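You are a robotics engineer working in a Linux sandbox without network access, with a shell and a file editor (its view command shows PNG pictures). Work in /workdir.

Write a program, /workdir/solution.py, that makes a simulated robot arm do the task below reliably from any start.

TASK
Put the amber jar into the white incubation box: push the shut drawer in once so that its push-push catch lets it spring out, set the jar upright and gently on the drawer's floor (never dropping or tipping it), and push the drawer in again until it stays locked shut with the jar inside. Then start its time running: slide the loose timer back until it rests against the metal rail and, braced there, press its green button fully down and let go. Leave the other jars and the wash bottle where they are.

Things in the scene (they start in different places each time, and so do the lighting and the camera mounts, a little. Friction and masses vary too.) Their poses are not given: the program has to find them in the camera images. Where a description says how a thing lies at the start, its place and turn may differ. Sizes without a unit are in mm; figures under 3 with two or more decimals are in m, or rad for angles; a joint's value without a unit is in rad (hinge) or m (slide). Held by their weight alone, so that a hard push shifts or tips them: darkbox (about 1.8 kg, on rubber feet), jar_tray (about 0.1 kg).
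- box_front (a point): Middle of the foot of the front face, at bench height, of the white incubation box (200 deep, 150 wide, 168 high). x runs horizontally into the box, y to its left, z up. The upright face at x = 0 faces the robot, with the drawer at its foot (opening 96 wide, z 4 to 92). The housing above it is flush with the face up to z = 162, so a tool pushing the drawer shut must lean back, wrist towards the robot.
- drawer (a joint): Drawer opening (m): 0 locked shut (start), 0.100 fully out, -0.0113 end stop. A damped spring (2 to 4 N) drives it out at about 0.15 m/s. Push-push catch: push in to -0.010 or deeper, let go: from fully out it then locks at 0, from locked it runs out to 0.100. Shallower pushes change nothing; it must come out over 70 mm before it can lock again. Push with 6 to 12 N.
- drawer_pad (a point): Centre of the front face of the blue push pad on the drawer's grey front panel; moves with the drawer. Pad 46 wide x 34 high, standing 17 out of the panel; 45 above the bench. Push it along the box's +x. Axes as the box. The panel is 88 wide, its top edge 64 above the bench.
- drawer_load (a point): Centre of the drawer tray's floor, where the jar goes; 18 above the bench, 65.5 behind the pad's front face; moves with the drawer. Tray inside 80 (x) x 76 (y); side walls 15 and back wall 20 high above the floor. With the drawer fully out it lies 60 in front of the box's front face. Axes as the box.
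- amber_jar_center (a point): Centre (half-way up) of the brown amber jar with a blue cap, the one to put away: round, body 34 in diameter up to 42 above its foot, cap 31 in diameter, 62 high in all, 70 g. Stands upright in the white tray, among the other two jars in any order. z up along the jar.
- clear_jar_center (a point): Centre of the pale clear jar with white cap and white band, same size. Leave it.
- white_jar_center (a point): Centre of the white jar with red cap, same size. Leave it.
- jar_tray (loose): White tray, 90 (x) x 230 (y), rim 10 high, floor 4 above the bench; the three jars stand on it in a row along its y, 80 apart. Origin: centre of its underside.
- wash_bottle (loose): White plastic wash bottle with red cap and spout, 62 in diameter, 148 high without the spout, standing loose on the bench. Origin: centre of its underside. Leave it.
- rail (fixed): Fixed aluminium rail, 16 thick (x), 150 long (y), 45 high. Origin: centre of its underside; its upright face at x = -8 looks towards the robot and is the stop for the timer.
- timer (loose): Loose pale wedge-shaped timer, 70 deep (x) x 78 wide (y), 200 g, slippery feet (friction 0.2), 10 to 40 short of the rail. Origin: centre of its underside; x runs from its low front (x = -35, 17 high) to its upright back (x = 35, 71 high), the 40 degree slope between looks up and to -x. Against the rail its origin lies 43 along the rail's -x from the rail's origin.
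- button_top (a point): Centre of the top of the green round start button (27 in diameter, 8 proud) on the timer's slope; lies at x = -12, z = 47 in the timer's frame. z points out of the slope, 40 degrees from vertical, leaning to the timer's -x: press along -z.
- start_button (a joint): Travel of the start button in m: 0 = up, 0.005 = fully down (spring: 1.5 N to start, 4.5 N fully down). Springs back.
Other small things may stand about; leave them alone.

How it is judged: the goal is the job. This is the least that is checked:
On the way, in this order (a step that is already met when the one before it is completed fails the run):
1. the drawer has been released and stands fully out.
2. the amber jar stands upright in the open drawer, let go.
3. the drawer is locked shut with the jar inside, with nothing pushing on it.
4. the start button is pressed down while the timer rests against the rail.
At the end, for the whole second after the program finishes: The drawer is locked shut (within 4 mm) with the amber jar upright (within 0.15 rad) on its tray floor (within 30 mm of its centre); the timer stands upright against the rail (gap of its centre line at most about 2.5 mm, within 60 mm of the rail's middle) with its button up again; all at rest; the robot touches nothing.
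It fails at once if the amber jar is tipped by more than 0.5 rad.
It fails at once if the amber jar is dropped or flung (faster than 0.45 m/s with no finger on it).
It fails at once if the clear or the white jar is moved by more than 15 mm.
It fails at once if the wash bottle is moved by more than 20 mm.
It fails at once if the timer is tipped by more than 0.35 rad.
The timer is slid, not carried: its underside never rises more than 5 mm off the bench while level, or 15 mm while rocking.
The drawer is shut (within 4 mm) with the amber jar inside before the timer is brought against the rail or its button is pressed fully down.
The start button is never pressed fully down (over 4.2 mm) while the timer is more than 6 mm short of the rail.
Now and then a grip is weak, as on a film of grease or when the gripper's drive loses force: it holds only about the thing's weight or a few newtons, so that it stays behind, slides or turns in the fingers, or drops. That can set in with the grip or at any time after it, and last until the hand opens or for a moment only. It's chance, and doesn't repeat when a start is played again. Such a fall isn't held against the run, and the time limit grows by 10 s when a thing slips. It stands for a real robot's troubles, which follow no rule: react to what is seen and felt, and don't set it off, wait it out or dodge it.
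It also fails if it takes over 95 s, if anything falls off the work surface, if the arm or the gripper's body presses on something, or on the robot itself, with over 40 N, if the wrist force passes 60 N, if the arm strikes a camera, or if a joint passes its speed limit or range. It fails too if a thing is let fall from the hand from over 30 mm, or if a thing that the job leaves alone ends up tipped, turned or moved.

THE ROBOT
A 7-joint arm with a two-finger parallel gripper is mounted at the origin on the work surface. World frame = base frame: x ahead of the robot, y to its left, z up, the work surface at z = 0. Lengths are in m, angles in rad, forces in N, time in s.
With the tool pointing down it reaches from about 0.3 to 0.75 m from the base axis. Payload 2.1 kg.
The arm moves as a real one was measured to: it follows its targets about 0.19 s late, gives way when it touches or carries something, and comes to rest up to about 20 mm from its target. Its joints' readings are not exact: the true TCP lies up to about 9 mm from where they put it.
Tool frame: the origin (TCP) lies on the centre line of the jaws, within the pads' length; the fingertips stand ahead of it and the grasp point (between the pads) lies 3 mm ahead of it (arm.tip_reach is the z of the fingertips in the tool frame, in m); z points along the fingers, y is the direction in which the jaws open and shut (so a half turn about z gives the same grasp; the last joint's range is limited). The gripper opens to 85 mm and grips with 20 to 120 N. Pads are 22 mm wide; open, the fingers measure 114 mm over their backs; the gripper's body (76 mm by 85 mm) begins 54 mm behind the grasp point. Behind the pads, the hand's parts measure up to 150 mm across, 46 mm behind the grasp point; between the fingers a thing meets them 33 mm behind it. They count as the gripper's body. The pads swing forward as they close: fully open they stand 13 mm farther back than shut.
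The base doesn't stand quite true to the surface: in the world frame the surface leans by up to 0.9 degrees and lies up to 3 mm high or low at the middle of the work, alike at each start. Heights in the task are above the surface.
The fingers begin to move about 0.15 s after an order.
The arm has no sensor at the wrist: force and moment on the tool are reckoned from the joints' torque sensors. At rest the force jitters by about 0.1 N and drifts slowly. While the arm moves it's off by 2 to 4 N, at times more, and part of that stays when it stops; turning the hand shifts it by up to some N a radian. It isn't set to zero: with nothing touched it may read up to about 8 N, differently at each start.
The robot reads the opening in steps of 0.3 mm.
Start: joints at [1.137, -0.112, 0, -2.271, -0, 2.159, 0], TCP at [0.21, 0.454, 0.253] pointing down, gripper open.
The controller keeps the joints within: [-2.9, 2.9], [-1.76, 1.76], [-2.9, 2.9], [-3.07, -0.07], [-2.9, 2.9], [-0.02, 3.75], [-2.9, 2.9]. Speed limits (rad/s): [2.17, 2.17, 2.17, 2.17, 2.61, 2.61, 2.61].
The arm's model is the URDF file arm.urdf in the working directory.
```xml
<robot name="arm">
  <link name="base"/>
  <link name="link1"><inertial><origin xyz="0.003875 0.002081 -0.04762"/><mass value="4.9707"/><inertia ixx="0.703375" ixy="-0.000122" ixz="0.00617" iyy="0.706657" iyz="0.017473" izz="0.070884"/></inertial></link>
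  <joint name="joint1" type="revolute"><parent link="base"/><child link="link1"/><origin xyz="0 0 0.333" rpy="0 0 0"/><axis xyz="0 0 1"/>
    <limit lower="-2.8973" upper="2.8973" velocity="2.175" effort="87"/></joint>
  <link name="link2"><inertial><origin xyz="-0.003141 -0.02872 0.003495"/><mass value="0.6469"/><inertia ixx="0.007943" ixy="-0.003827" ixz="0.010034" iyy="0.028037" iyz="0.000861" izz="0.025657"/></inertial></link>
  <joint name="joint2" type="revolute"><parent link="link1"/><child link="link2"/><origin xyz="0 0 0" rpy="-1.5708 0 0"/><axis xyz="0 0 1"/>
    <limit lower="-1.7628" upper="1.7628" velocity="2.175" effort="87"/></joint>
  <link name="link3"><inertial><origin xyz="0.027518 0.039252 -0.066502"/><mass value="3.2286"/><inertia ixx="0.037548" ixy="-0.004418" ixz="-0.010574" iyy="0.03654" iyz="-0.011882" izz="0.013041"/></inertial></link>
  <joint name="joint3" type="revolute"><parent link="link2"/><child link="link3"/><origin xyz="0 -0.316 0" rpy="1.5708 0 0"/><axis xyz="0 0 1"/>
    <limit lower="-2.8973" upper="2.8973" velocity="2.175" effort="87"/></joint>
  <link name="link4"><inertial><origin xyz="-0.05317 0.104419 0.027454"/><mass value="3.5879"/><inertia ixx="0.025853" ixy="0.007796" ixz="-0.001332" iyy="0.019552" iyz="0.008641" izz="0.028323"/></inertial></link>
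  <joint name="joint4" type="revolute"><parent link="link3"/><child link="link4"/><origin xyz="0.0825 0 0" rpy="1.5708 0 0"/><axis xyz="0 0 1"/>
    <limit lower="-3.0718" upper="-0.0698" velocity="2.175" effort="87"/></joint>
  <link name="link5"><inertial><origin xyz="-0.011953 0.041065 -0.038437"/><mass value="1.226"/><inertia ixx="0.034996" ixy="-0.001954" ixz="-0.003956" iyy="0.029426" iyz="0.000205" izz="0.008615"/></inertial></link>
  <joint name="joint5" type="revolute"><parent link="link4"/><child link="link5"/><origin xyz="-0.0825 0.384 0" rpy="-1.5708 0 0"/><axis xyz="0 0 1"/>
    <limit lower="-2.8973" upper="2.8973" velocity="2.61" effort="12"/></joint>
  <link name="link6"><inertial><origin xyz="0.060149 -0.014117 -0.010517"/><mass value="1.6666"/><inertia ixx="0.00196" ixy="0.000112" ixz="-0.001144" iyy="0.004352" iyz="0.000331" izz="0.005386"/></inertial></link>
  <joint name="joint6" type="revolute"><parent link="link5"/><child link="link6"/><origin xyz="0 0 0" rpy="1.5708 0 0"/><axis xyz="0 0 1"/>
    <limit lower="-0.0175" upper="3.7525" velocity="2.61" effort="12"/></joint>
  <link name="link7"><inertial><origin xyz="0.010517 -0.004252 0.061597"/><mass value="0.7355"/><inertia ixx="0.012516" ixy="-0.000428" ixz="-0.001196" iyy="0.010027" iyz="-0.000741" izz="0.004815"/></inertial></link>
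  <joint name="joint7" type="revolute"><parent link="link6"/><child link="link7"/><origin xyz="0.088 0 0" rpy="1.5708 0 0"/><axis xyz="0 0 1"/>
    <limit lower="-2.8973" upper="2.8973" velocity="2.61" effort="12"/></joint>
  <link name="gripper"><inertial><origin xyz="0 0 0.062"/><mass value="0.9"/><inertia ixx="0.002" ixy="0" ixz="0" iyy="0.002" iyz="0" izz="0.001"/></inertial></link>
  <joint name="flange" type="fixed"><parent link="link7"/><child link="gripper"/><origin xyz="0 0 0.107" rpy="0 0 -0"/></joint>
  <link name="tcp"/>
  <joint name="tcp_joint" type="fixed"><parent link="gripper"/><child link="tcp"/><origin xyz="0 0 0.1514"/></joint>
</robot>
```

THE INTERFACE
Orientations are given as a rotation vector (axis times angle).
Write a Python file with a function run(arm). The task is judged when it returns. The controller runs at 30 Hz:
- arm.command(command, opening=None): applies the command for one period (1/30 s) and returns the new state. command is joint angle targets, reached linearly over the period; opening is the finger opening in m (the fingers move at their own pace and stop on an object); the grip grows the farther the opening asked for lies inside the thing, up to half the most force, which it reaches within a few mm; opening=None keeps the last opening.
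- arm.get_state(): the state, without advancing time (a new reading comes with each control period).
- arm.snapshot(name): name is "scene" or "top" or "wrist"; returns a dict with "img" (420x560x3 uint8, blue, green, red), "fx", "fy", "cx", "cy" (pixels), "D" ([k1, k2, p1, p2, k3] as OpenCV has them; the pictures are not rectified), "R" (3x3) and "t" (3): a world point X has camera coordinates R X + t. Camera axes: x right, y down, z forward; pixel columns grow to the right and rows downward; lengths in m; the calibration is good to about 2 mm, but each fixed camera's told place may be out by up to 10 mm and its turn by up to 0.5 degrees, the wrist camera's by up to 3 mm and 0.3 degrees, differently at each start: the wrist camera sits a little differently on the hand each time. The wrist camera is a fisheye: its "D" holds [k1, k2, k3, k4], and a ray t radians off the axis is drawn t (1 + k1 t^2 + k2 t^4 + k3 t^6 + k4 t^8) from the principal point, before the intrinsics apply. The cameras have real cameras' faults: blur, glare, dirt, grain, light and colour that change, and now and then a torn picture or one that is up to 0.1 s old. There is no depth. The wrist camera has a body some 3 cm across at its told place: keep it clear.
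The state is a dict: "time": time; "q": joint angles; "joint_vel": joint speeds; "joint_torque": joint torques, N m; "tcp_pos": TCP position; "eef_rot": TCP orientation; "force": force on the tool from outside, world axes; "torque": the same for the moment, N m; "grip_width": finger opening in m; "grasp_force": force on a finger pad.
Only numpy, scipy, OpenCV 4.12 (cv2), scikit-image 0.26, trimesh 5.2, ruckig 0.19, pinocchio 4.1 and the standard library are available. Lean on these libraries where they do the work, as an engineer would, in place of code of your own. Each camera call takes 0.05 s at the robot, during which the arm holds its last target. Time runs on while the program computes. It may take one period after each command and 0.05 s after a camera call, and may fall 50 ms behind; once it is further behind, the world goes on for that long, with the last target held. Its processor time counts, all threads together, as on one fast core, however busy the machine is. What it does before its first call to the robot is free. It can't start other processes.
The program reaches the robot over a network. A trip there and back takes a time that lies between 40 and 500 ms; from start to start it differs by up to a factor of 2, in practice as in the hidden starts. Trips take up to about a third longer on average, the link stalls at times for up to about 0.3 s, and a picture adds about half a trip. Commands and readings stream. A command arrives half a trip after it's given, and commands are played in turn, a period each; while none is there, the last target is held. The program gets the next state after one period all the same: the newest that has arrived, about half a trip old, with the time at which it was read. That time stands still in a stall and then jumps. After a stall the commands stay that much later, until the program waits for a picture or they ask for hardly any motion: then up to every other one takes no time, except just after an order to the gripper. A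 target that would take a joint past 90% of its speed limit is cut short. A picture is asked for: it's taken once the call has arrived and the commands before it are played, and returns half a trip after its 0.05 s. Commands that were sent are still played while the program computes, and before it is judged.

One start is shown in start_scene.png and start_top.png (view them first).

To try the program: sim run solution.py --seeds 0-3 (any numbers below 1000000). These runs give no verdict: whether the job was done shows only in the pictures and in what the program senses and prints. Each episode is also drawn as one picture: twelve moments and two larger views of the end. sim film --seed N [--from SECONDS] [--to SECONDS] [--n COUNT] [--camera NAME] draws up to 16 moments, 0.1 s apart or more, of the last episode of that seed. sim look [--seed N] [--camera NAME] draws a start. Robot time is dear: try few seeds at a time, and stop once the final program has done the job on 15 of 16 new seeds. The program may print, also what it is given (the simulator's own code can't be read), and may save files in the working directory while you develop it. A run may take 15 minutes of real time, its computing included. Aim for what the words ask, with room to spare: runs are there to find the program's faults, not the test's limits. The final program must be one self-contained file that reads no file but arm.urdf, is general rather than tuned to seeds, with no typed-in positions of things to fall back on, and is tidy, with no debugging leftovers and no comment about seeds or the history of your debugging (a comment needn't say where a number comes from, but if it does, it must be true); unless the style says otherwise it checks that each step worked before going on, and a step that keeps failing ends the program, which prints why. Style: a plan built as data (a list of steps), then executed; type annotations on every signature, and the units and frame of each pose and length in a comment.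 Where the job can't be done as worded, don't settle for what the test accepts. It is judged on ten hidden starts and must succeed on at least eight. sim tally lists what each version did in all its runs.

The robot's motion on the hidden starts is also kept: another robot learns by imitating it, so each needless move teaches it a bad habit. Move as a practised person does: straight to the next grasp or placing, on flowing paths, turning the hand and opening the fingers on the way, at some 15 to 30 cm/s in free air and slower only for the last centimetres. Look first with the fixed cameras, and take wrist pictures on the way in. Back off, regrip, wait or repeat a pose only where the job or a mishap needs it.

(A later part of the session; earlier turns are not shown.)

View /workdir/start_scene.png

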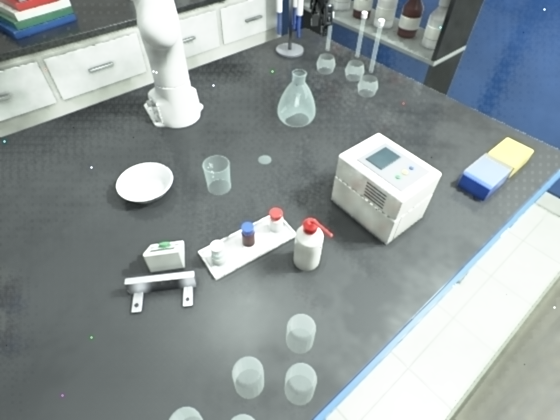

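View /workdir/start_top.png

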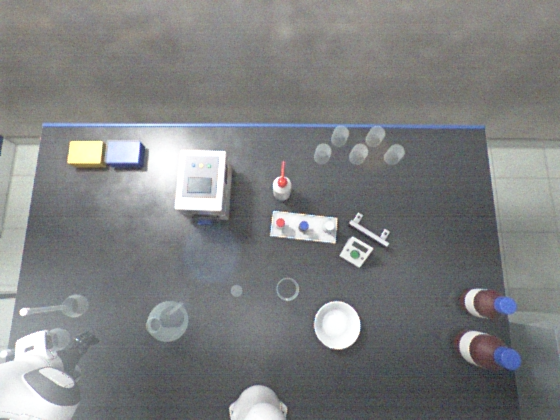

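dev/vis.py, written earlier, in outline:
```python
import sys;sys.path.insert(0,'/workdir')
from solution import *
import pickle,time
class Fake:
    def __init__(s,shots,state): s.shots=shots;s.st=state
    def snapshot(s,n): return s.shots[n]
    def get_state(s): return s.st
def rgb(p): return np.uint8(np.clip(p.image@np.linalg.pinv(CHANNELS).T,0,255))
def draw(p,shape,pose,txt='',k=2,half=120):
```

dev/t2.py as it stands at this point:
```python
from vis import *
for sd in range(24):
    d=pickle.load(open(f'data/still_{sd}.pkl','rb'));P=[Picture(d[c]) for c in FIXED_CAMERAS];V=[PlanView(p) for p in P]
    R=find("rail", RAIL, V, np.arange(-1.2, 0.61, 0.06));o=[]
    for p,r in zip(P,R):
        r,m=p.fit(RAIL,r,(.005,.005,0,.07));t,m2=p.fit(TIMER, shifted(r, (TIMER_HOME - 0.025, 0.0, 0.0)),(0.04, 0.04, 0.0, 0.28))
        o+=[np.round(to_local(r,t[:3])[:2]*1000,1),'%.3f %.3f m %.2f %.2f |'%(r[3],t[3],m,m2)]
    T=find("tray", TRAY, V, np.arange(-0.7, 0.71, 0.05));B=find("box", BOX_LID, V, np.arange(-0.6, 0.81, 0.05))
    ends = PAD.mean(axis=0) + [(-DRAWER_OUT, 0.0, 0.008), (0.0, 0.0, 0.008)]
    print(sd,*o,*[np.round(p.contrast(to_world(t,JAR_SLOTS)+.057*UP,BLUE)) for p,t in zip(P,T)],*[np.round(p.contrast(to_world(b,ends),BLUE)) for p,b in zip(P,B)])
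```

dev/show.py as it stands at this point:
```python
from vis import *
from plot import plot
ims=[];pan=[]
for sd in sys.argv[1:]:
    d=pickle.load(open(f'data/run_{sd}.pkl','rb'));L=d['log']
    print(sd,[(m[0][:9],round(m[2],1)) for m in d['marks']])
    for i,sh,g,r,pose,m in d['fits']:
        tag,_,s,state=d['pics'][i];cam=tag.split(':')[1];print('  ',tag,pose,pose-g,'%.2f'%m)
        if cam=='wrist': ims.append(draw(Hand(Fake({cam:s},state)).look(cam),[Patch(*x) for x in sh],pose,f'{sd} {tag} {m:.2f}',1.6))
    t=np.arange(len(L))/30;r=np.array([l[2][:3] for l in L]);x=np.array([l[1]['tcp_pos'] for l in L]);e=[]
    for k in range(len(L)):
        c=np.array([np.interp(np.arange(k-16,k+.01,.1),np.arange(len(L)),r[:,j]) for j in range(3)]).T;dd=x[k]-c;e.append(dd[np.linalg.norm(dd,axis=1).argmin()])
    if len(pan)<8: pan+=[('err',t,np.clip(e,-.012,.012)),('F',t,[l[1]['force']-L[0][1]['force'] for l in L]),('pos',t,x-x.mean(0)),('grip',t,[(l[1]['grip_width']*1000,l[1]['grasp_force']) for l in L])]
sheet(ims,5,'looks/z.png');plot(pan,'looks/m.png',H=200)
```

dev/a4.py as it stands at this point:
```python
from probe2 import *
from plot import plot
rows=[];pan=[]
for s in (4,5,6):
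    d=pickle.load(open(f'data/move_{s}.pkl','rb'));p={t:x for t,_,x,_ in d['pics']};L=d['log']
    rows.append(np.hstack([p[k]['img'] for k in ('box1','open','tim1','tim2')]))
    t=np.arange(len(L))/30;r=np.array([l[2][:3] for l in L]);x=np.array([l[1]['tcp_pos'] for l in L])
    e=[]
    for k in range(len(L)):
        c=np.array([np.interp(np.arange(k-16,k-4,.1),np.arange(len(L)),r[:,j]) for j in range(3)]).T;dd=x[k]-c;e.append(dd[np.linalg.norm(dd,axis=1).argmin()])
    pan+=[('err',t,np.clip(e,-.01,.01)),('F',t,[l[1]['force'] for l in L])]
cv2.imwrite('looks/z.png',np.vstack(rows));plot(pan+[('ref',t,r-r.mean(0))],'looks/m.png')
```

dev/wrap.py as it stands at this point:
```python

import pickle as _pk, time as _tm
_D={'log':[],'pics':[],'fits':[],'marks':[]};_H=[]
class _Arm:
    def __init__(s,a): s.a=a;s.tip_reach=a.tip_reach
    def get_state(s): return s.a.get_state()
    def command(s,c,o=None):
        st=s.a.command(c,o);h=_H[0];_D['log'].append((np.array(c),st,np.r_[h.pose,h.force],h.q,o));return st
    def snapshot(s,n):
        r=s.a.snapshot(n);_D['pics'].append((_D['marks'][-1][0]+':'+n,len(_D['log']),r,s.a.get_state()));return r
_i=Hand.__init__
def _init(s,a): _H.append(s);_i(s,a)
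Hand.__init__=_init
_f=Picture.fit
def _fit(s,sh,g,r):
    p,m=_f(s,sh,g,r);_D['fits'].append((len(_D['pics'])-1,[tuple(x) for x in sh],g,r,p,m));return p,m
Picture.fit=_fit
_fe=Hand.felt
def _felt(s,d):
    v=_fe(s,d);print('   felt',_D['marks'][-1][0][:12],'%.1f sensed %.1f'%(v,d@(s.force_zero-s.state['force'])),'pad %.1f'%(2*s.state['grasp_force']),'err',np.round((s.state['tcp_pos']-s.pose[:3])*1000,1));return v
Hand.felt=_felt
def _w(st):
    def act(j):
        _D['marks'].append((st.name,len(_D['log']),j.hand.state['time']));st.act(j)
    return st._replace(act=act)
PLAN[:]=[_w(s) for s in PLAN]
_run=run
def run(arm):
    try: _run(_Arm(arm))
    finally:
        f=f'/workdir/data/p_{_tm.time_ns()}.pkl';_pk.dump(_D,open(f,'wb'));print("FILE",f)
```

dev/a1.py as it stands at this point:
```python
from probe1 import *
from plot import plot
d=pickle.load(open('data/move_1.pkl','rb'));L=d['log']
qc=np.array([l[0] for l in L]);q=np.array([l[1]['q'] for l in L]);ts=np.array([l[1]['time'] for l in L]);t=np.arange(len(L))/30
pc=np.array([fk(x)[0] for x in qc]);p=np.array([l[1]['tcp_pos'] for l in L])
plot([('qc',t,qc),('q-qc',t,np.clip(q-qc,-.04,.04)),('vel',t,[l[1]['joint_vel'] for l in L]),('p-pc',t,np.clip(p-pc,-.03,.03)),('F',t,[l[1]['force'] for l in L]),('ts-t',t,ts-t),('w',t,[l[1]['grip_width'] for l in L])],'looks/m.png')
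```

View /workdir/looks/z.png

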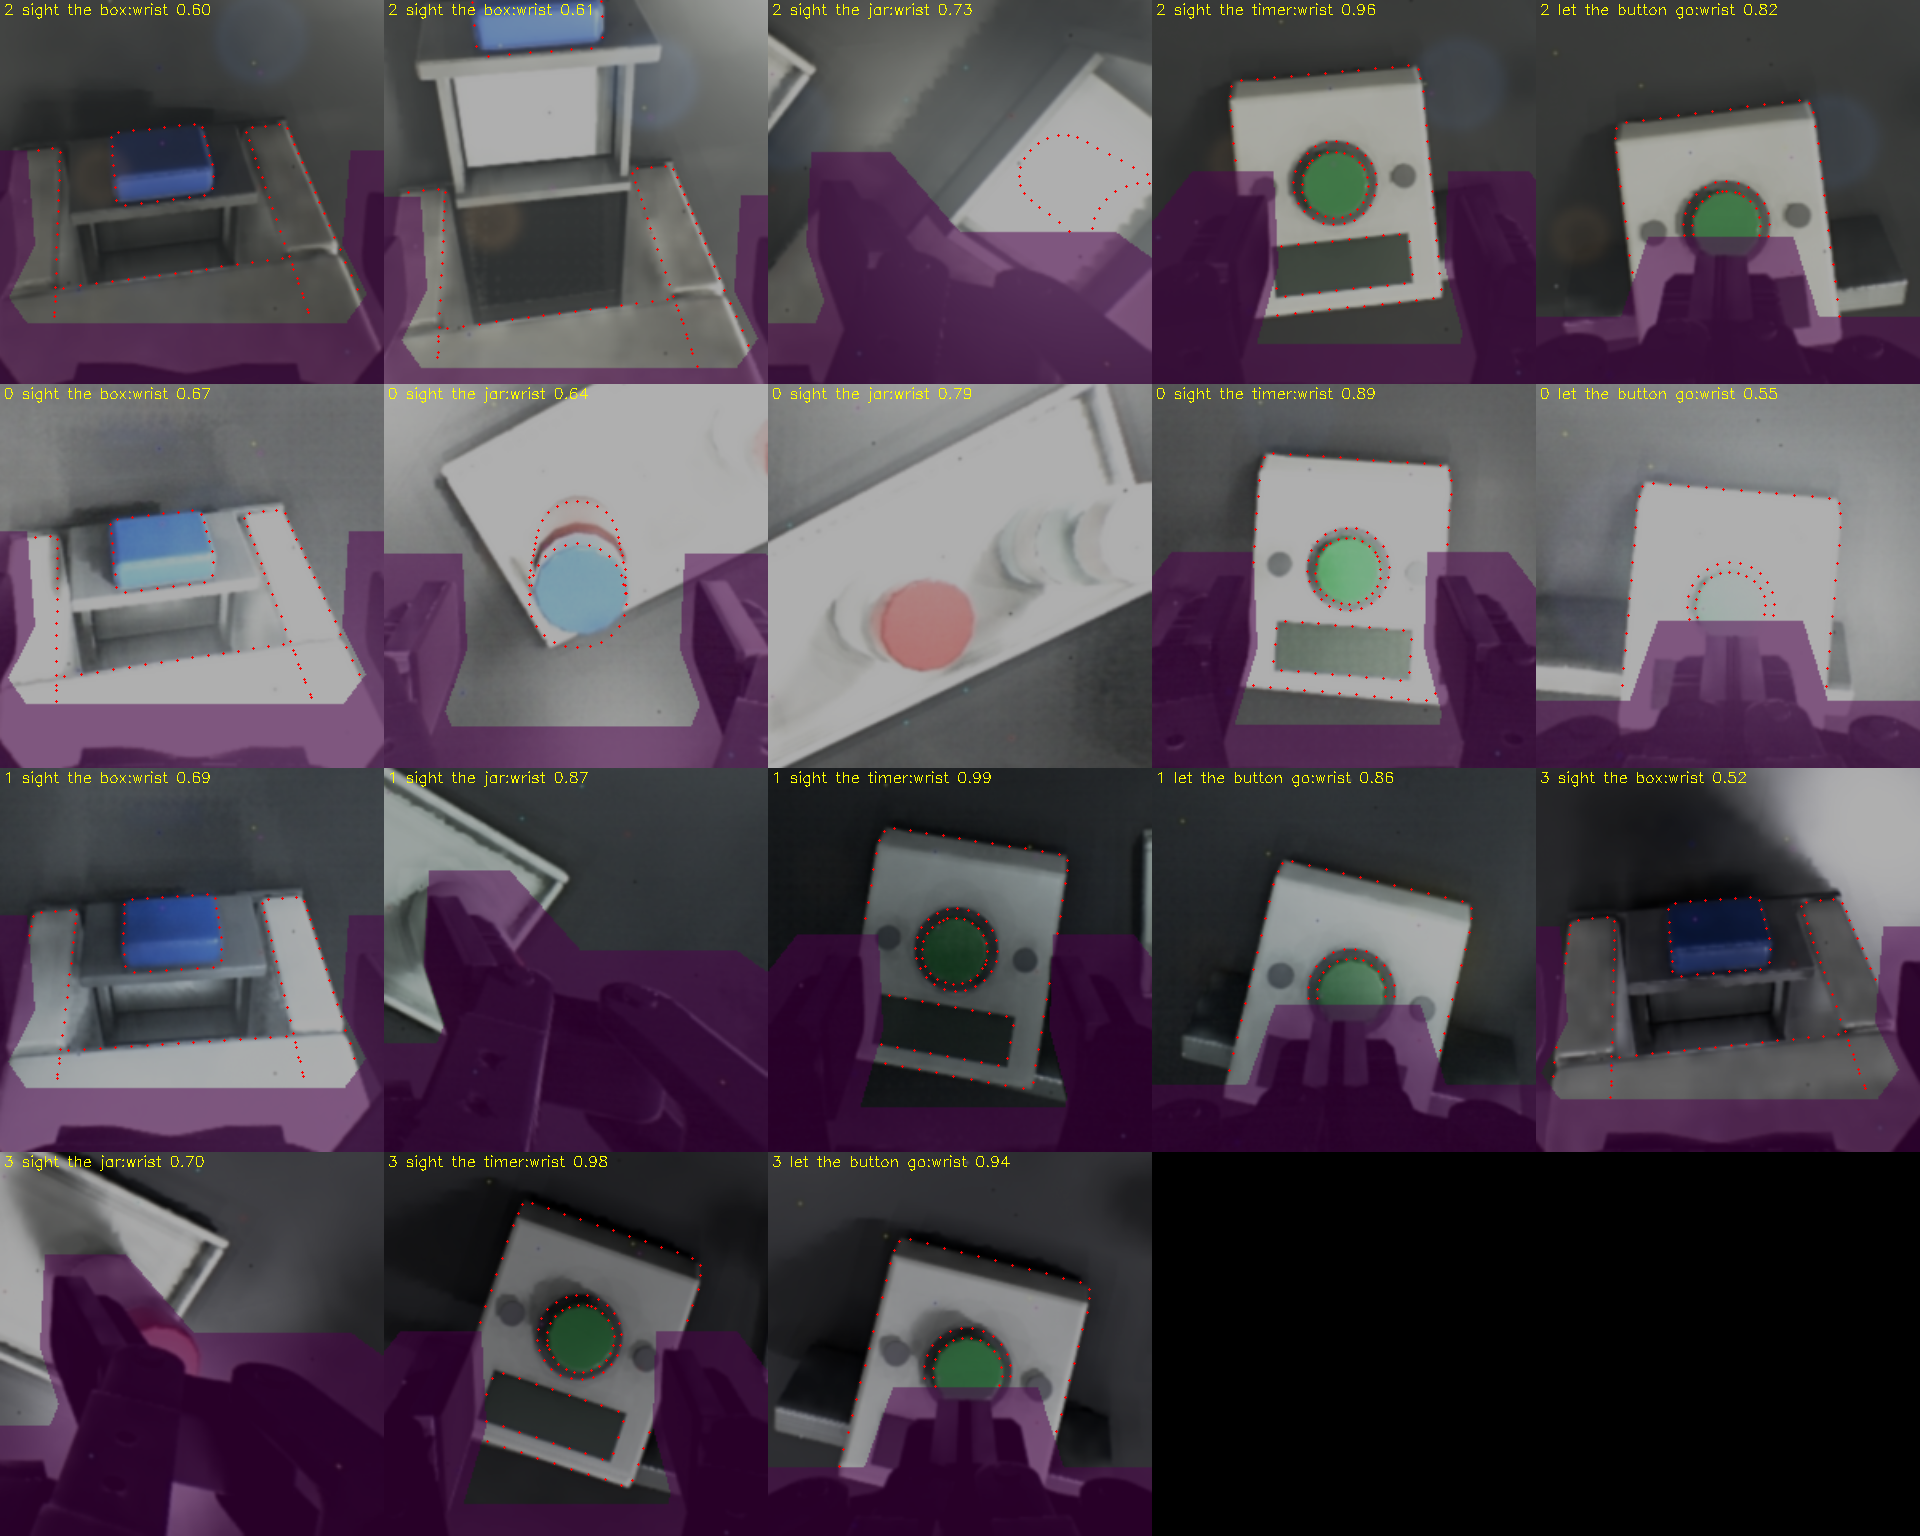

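```bash
cd /workdir; sed -i 's/,g,r,p,m));return/,g.copy(),r,p.copy(),m));return/' dev/wrap.py; cat > dev/grip.py <<'E'
from vis import *
d=pickle.load(open(f'data/run_{sys.argv[1]}.pkl','rb'));a=[m[1] for m in d['marks'] if m[0].startswith('carry')][0]
for k in range(a-12,a+int(sys.argv[2]),2):
    l=d['log'][k];s=l[1];print(k,round(s['time'],2),round(s['grip_width']*1000,1),round(s['grasp_force'],1),np.round(s['force'],1),s['tcp_pos'],l[2][:3],l[4])
E
python3 dev/grip.py 0 56; cat > dev/chk.py <<'E'
from vis import *
ims=[]
for sd in sys.argv[1:]:
    d=pickle.load(open(f'data/run_{sd}.pkl','rb'));P=d['pics'];j=Job(Hand(Fake({'top':P[0][2],'scene':P[1][2]},P[0][3])));survey(j)
    ends = PAD.mean(axis=0) + [(-DRAWER_OUT, 0.0, 0.008), (0.0, 0.0, 0.008)]
    for tag,_,s,st in P[2:]:
        c=tag.split(':')[1]
        if c!='wrist':
            p=Picture(s);e=to_world(j.box_seen_by[c],ends);print(sd,tag,p.contrast(e,BLUE))
            if tag[0]=='r': ims.append(draw(p,[Patch(PAD-(.1,0,0))],j.box_seen_by[c],sd+tag,2.4,80))
sheet(ims,5,'looks/z.png')
E
python3 dev/chk.py 0 1 2 3 4 5; sim film --seed 0 --from 9.8 --to 12 --n 12 --camera wrist
```

View /workdir/looks/z.png

View /workdir/pics/part_2_0.png

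```text
242 9.69 42.3 0.0 [ 4.8 -4.2 -2.8] [ 0.6622 -0.1796  0.0486] [ 0.6621 -0.1785  0.048 ] 0.0245
244 9.78 42.0 0.0 [ 4.9 -4.5 -2.9] [ 0.6621 -0.1796  0.0484] [ 0.6621 -0.1785  0.048 ] 0.022
246 9.85 39.1 0.0 [ 5.4 -4.1 -2.4] [ 0.662  -0.1796  0.0483] [ 0.6621 -0.1785  0.048 ] 0.022
248 9.92 34.0 0.1 [ 5.5 -3.8 -1.5] [ 0.662  -0.1796  0.0483] [ 0.6621 -0.1785  0.048 ] 0.022
250 9.96 32.1 62.4 [ 5.4 -5.  -3.2] [ 0.6625 -0.1797  0.0488] [ 0.6621 -0.1785  0.048 ] 0.022
252 10.04 32.1 61.3 [ 3.7 -3.9 -3.2] [ 0.6627 -0.1798  0.0487] [ 0.6621 -0.1785  0.048 ] 0.022
254 10.11 32.1 61.4 [ 3.8 -3.6 -1.4] [ 0.6626 -0.1798  0.0487] [ 0.6621 -0.1785  0.0481] 0.022
256 10.18 32.4 47.8 [ 4.6 -3.7 -3.7] [ 0.6627 -0.1798  0.0487] [ 0.6621 -0.1785  0.0485] 0.022
258 10.25 33.4 3.5 [ 4.6 -3.9 -3.2] [ 0.6626 -0.1798  0.0486] [ 0.6621 -0.1785  0.0502] 0.022
260 10.32 33.4 2.4 [ 4.8 -4.1 -3.2] [ 0.6626 -0.1798  0.0485] [ 0.6621 -0.1785  0.0539] 0.022
262 10.38 33.4 2.1 [ 4.6 -4.  -3.4] [ 0.6626 -0.1799  0.0485] [ 0.6621 -0.1785  0.0602] 0.022
264 10.44 33.4 2.1 [ 4.7 -3.5 -4.1] [ 0.6627 -0.1799  0.0487] [ 0.6621 -0.1785  0.0685] 0.022
266 10.52 33.4 2.0 [ 4.5 -2.6 -5.7] [ 0.6629 -0.1799  0.0502] [ 0.6621 -0.1785  0.0781] 0.022
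268 10.58 33.4 1.7 [ 5.2 -2.5 -5.8] [ 0.6628 -0.1799  0.054 ] [ 0.6621 -0.1784  0.088 ] 0.022
270 10.63 33.4 1.4 [ 5.9 -3.7 -6.6] [ 0.6628 -0.1799  0.0586] [ 0.6618 -0.178   0.0981] 0.022
272 10.72 33.4 1.6 [ 4.5 -3.3 -3.8] [ 0.6627 -0.1798  0.069 ] [ 0.6603 -0.1762  0.108 ] 0.022
274 10.78 30.5 5.9 [ 5.4 -2.5 -5.2] [ 0.6625 -0.1798  0.0787] [ 0.6569 -0.1717  0.1172] 0.022
276 10.83 30.8 1.5 [ 5.4 -1.9 -5.2] [ 0.6622 -0.1798  0.0861] [ 0.6514 -0.1641  0.1246] 0.022
278 10.92 24.2 0.0 [ 5.7 -3.2 -6.2] [ 0.6615 -0.1793  0.0989] [ 0.6467 -0.1575  0.1286] 0.022
280 10.98 21.9 0.0 [ 6.1 -5.  -5.5] [ 0.6599 -0.1769  0.109 ] [ 0.6444 -0.1542  0.1301] 0.022
282 11.05 21.9 0.0 [ 6.3 -4.3 -4.1] [ 0.6564 -0.1712  0.1179] [ 0.6444 -0.1542  0.1301] 0.06
284 11.12 21.9 0.0 [ 4.6 -3.1 -4.1] [ 0.651  -0.1632  0.1241] [ 0.6444 -0.1542  0.1302] 0.06
286 11.17 21.9 0.0 [ 4.5 -2.8 -4.6] [ 0.6474 -0.1583  0.1268] [ 0.6444 -0.1542  0.1305] 0.06
288 11.25 21.9 0.0 [ 4.2 -3.2 -4.4] [ 0.6451 -0.1548  0.1286] [ 0.6444 -0.1542  0.1311] 0.06
290 11.32 22.6 0.0 [ 4.7 -3.9 -5.3] [ 0.6449 -0.1546  0.1292] [ 0.6446 -0.1545  0.1321] 0.06
292 11.38 31.5 0.0 [ 4.4 -2.9 -4.5] [ 0.6451 -0.1545  0.1297] [ 0.6454 -0.1555  0.1337] 0.06
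294 11.45 41.7 0.0 [ 5.1 -3.2 -5.3] [ 0.6453 -0.1544  0.1302] [ 0.6472 -0.1581  0.1356] 0.06
296 11.49 47.7 0.0 [ 4.8 -2.9 -5.7] [ 0.6454 -0.1543  0.1306] [ 0.6502 -0.1624  0.1376] 0.06
298 11.57 59.1 0.0 [ 5.3 -2.3 -5.4] [ 0.6455 -0.1544  0.1316] [ 0.6541 -0.1679  0.1391] 0.06
300 11.65 60.1 0.0 [ 4.8 -2.  -4.8] [ 0.6463 -0.1555  0.1335] [ 0.6578 -0.1731  0.1401] 0.06
302 11.69 60.1 0.0 [ 4.7 -1.7 -4.5] [ 0.6471 -0.1573  0.135 ] [ 0.6605 -0.1769  0.1405] 0.06
304 11.78 60.1 0.0 [ 4.8 -0.8 -4.8] [ 0.6502 -0.1631  0.1382] [ 0.6619 -0.179   0.1407] 0.06
306 11.84 60.1 0.0 [ 4.6 -3.1 -4.4] [ 0.6536 -0.1689  0.1401] [ 0.6624 -0.1797  0.1407] 0.06
308 11.9 60.1 0.0 [ 6.3 -2.5 -4.2] [ 0.6567 -0.1736  0.1411] [ 0.6625 -0.1798  0.1407] 0.06
0 release the drawer:top [54.8478  5.3828]
0 lock the drawer:top [ 0.6263 72.2551]
1 release the drawer:top [90.4771 14.3301]
1 lock the drawer:top [ -0.0093 100.2483]
2 release the drawer:top [0.1141 1.0626]
2 release the drawer:scene [ 3.8982 -1.5481]
2 lock the drawer:top [ 4.0512 81.1882]
3 release the drawer:top [77.6018  9.5059]
3 lock the drawer:top [ 1.0616 25.4472]
4 release the drawer:top [82.0015  9.2352]
5 release the drawer:top [89.7855 13.7515]
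5 lock the drawer:top [ 0.4657 84.8004]
picture: /workdir/pics/part_2_0.png
```

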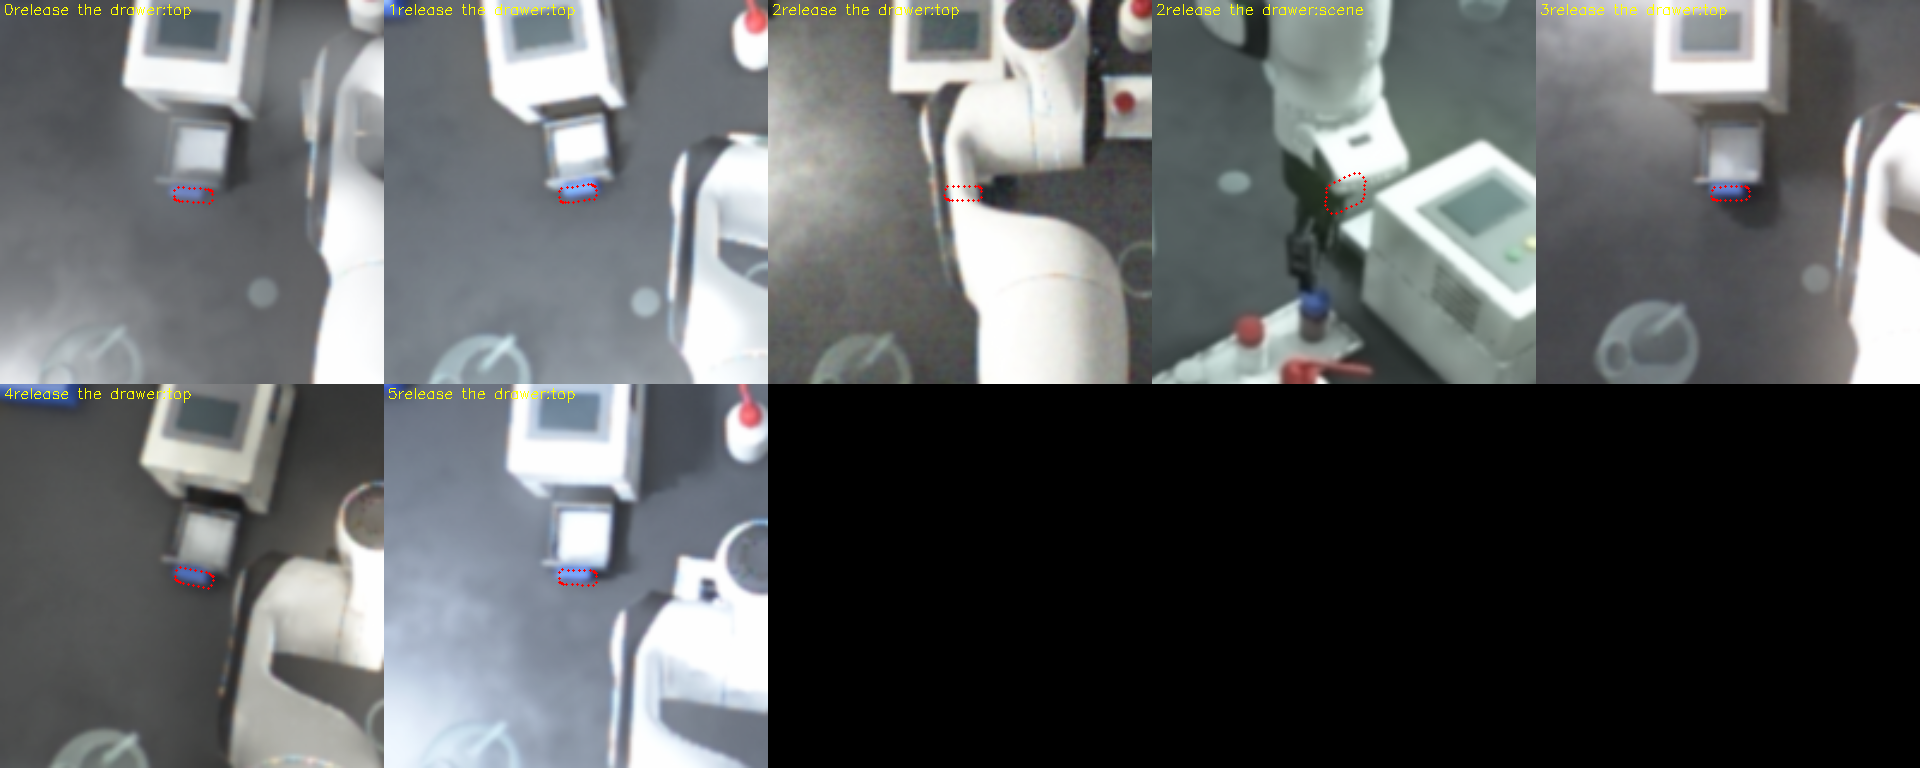

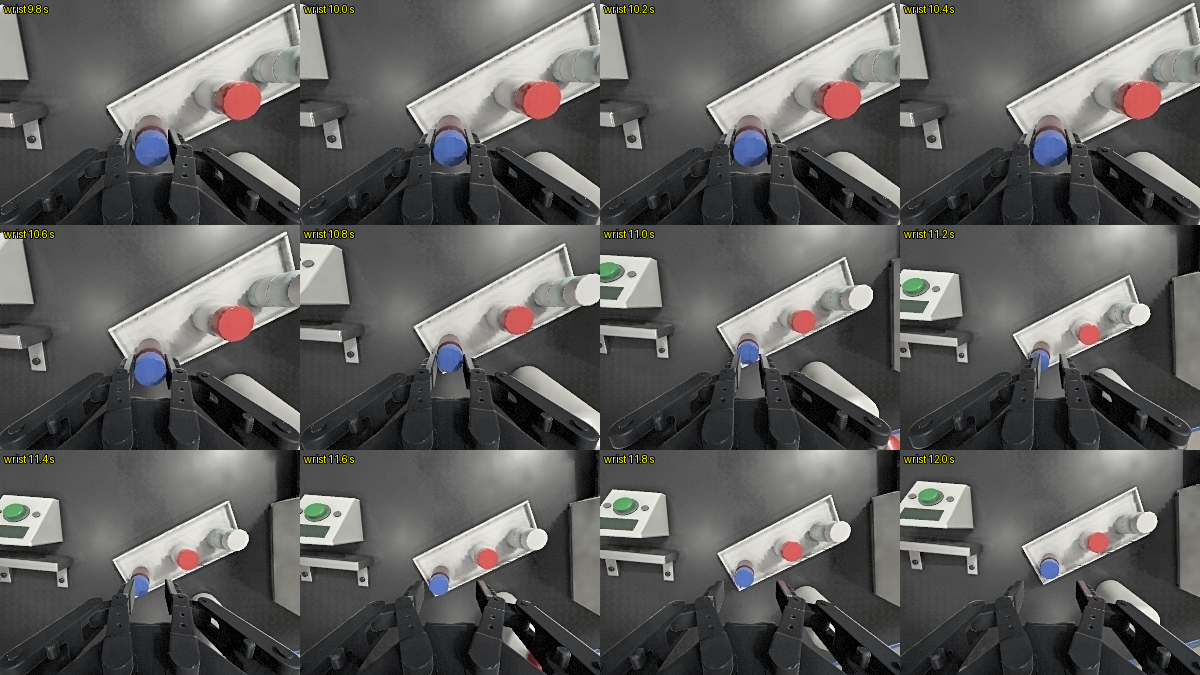

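```bash
cd /workdir; cat > dev/t2.py <<'E'
from vis import *
body=Patch(np.vstack([drum(0.0168, [0.0, 0.042]), drum(0.0153, [0.062])]), sign=-1)
top=Patch(drum(0.0153, [0.062]), BLUE);cap=Patch(drum(0.0153, [0.048,0.062]), BLUE)
for sd in range(6):
    d=pickle.load(open(f'data/run_{sd}.pkl','rb'));box=d['fits'][2][4];M=d['marks']
    for a,b in zip(M,M[1:]):
        if a[0][:4] in('rele','lock'):
            L=d['log'][a[1]:b[1]];x=np.array([to_local(box,l[1]['tcp_pos'])[0] for l in L]);k=x.argmax()
            print(sd,a[0][:4],[(int((x[k]-u)*1000),round(l[1]['grasp_force'],1)) for u,l in zip(x[k:],L[k:]) if .008<x[k]-u<.03][:9])
    for tag,_,s,state in d['pics']:
        if tag=='sight the jar:wrist':
            p=Hand(Fake({'wrist':s},state)).look('wrist');g=np.r_[state['tcp_pos'][:2],box[2]+.004,0]
            for sh in ((cap,body),(top,body),(top,cap,body)): print('    ',g[2].round(4),*p.fit(sh,g,(.035,.035,.007,0)))
E
python3 dev/t2.py
```

```bash
cd /workdir; for s in $(seq 6 53); do p=$(sim look --seed $s --camera wrist | awk '{print $2}'); mv $p looks/wrist_$s.png; done; python3 -c "
import cv2,numpy as np
ims=[cv2.putText(cv2.resize(cv2.imread(f'looks/wrist_{i}.png'),(240,180),interpolation=cv2.INTER_NEAREST),str(i),(110,20),0,.7,(0,0,255),2) for i in range(6,54)]
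cv2.imwrite('looks/m.png',np.vstack([np.hstack(ims[i*8:i*8+8]) for i in range(6)]))"
```

View /workdir/looks/m.png

```text
0 rele []
0 lock [(9, 0.3), (12, 0.2), (13, 0.0), (14, 0.0), (15, 0.0), (17, 0.0), (18, 0.0), (19, 0.0), (24, 0.0)]
     0.0067 [ 0.6616 -0.1783  0.005  -0.0001] 0.6285714285714286
     0.0067 [ 0.6621 -0.1785  0.0044 -0.    ] 0.6666666666666666
     0.0067 [ 0.6615 -0.1782  0.0053 -0.0001] 0.7127659574468085
     0.0067 [ 0.6616 -0.1798  0.0043  0.001 ] 0.7857142857142857
     0.0067 [ 0.6613 -0.1797  0.005   0.0006] 0.7878787878787878
     0.0067 [ 0.6614 -0.1797  0.0046  0.0008] 0.8085106382978723
1 rele [(8, 1.1), (11, 0.8), (14, 0.6), (17, 0.4), (21, 0.3), (23, 0.1), (28, 0.1)]
1 lock [(10, 0.0), (13, 0.0), (17, 0.0), (20, 0.0), (26, 0.0), (29, 0.0)]
     0.0068 [ 0.5632 -0.1674  0.0047  0.0004] 0.8714285714285714
     0.0068 [ 0.5629 -0.1675  0.0054  0.    ] 0.8636363636363636
     0.0068 [ 0.5629 -0.1674  0.0052  0.0003] 0.8829787234042553
2 rele []
2 rele []
2 lock [(8, 0.4), (10, 0.0), (14, 0.0), (17, 0.0), (22, 0.0), (27, 0.0)]
     0.0049 [ 0.6359 -0.0151  0.0039  0.0004] 0.7285714285714285
     0.0049 [ 0.6359 -0.0151  0.0039  0.0006] 0.7424242424242424
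     0.0049 [ 0.6358 -0.0151  0.004   0.0008] 0.7978723404255319
3 rele [(8, 1.0), (11, 0.7), (16, 0.4), (20, 0.3), (26, 0.2), (29, 0.0), (28, 0.0)]
3 lock [(11, 0.0), (14, 0.0), (18, 0.0), (22, 0.0), (26, 0.0)]
     0.0062 [ 0.5826 -0.1466  0.0048  0.    ] 0.7142857142857143
     0.0062 [ 0.5828 -0.1465  0.0045  0.0001] 0.803030303030303
     0.0062 [ 0.5827 -0.1465  0.0046 -0.    ] 0.7978723404255319
4 rele [(9, 0.9), (12, 0.6), (18, 0.3), (21, 0.1), (26, 0.1)]
     0.0022 [ 0.592  -0.0652  0.001  -0.0001] 0.9428571428571428
     0.0022 [ 0.5915 -0.0652  0.0017 -0.0003] 0.9090909090909091
     0.0022 [ 0.5918 -0.0652  0.0012 -0.0003] 0.9042553191489362
5 rele [(10, 0.9), (12, 0.7), (17, 0.4), (18, 0.4), (23, 0.2)]
5 lock [(8, 0.2), (11, 0.0), (14, 0.0), (18, 0.0), (23, 0.0), (27, 0.0)]
     0.0038 [ 0.5002 -0.0821  0.0014  0.    ] 0.8428571428571429
     0.0038 [ 0.4999 -0.0822  0.002   0.0001] 0.8484848484848485
     0.0038 [ 0.5    -0.0821  0.0018  0.    ] 0.8723404255319149
```

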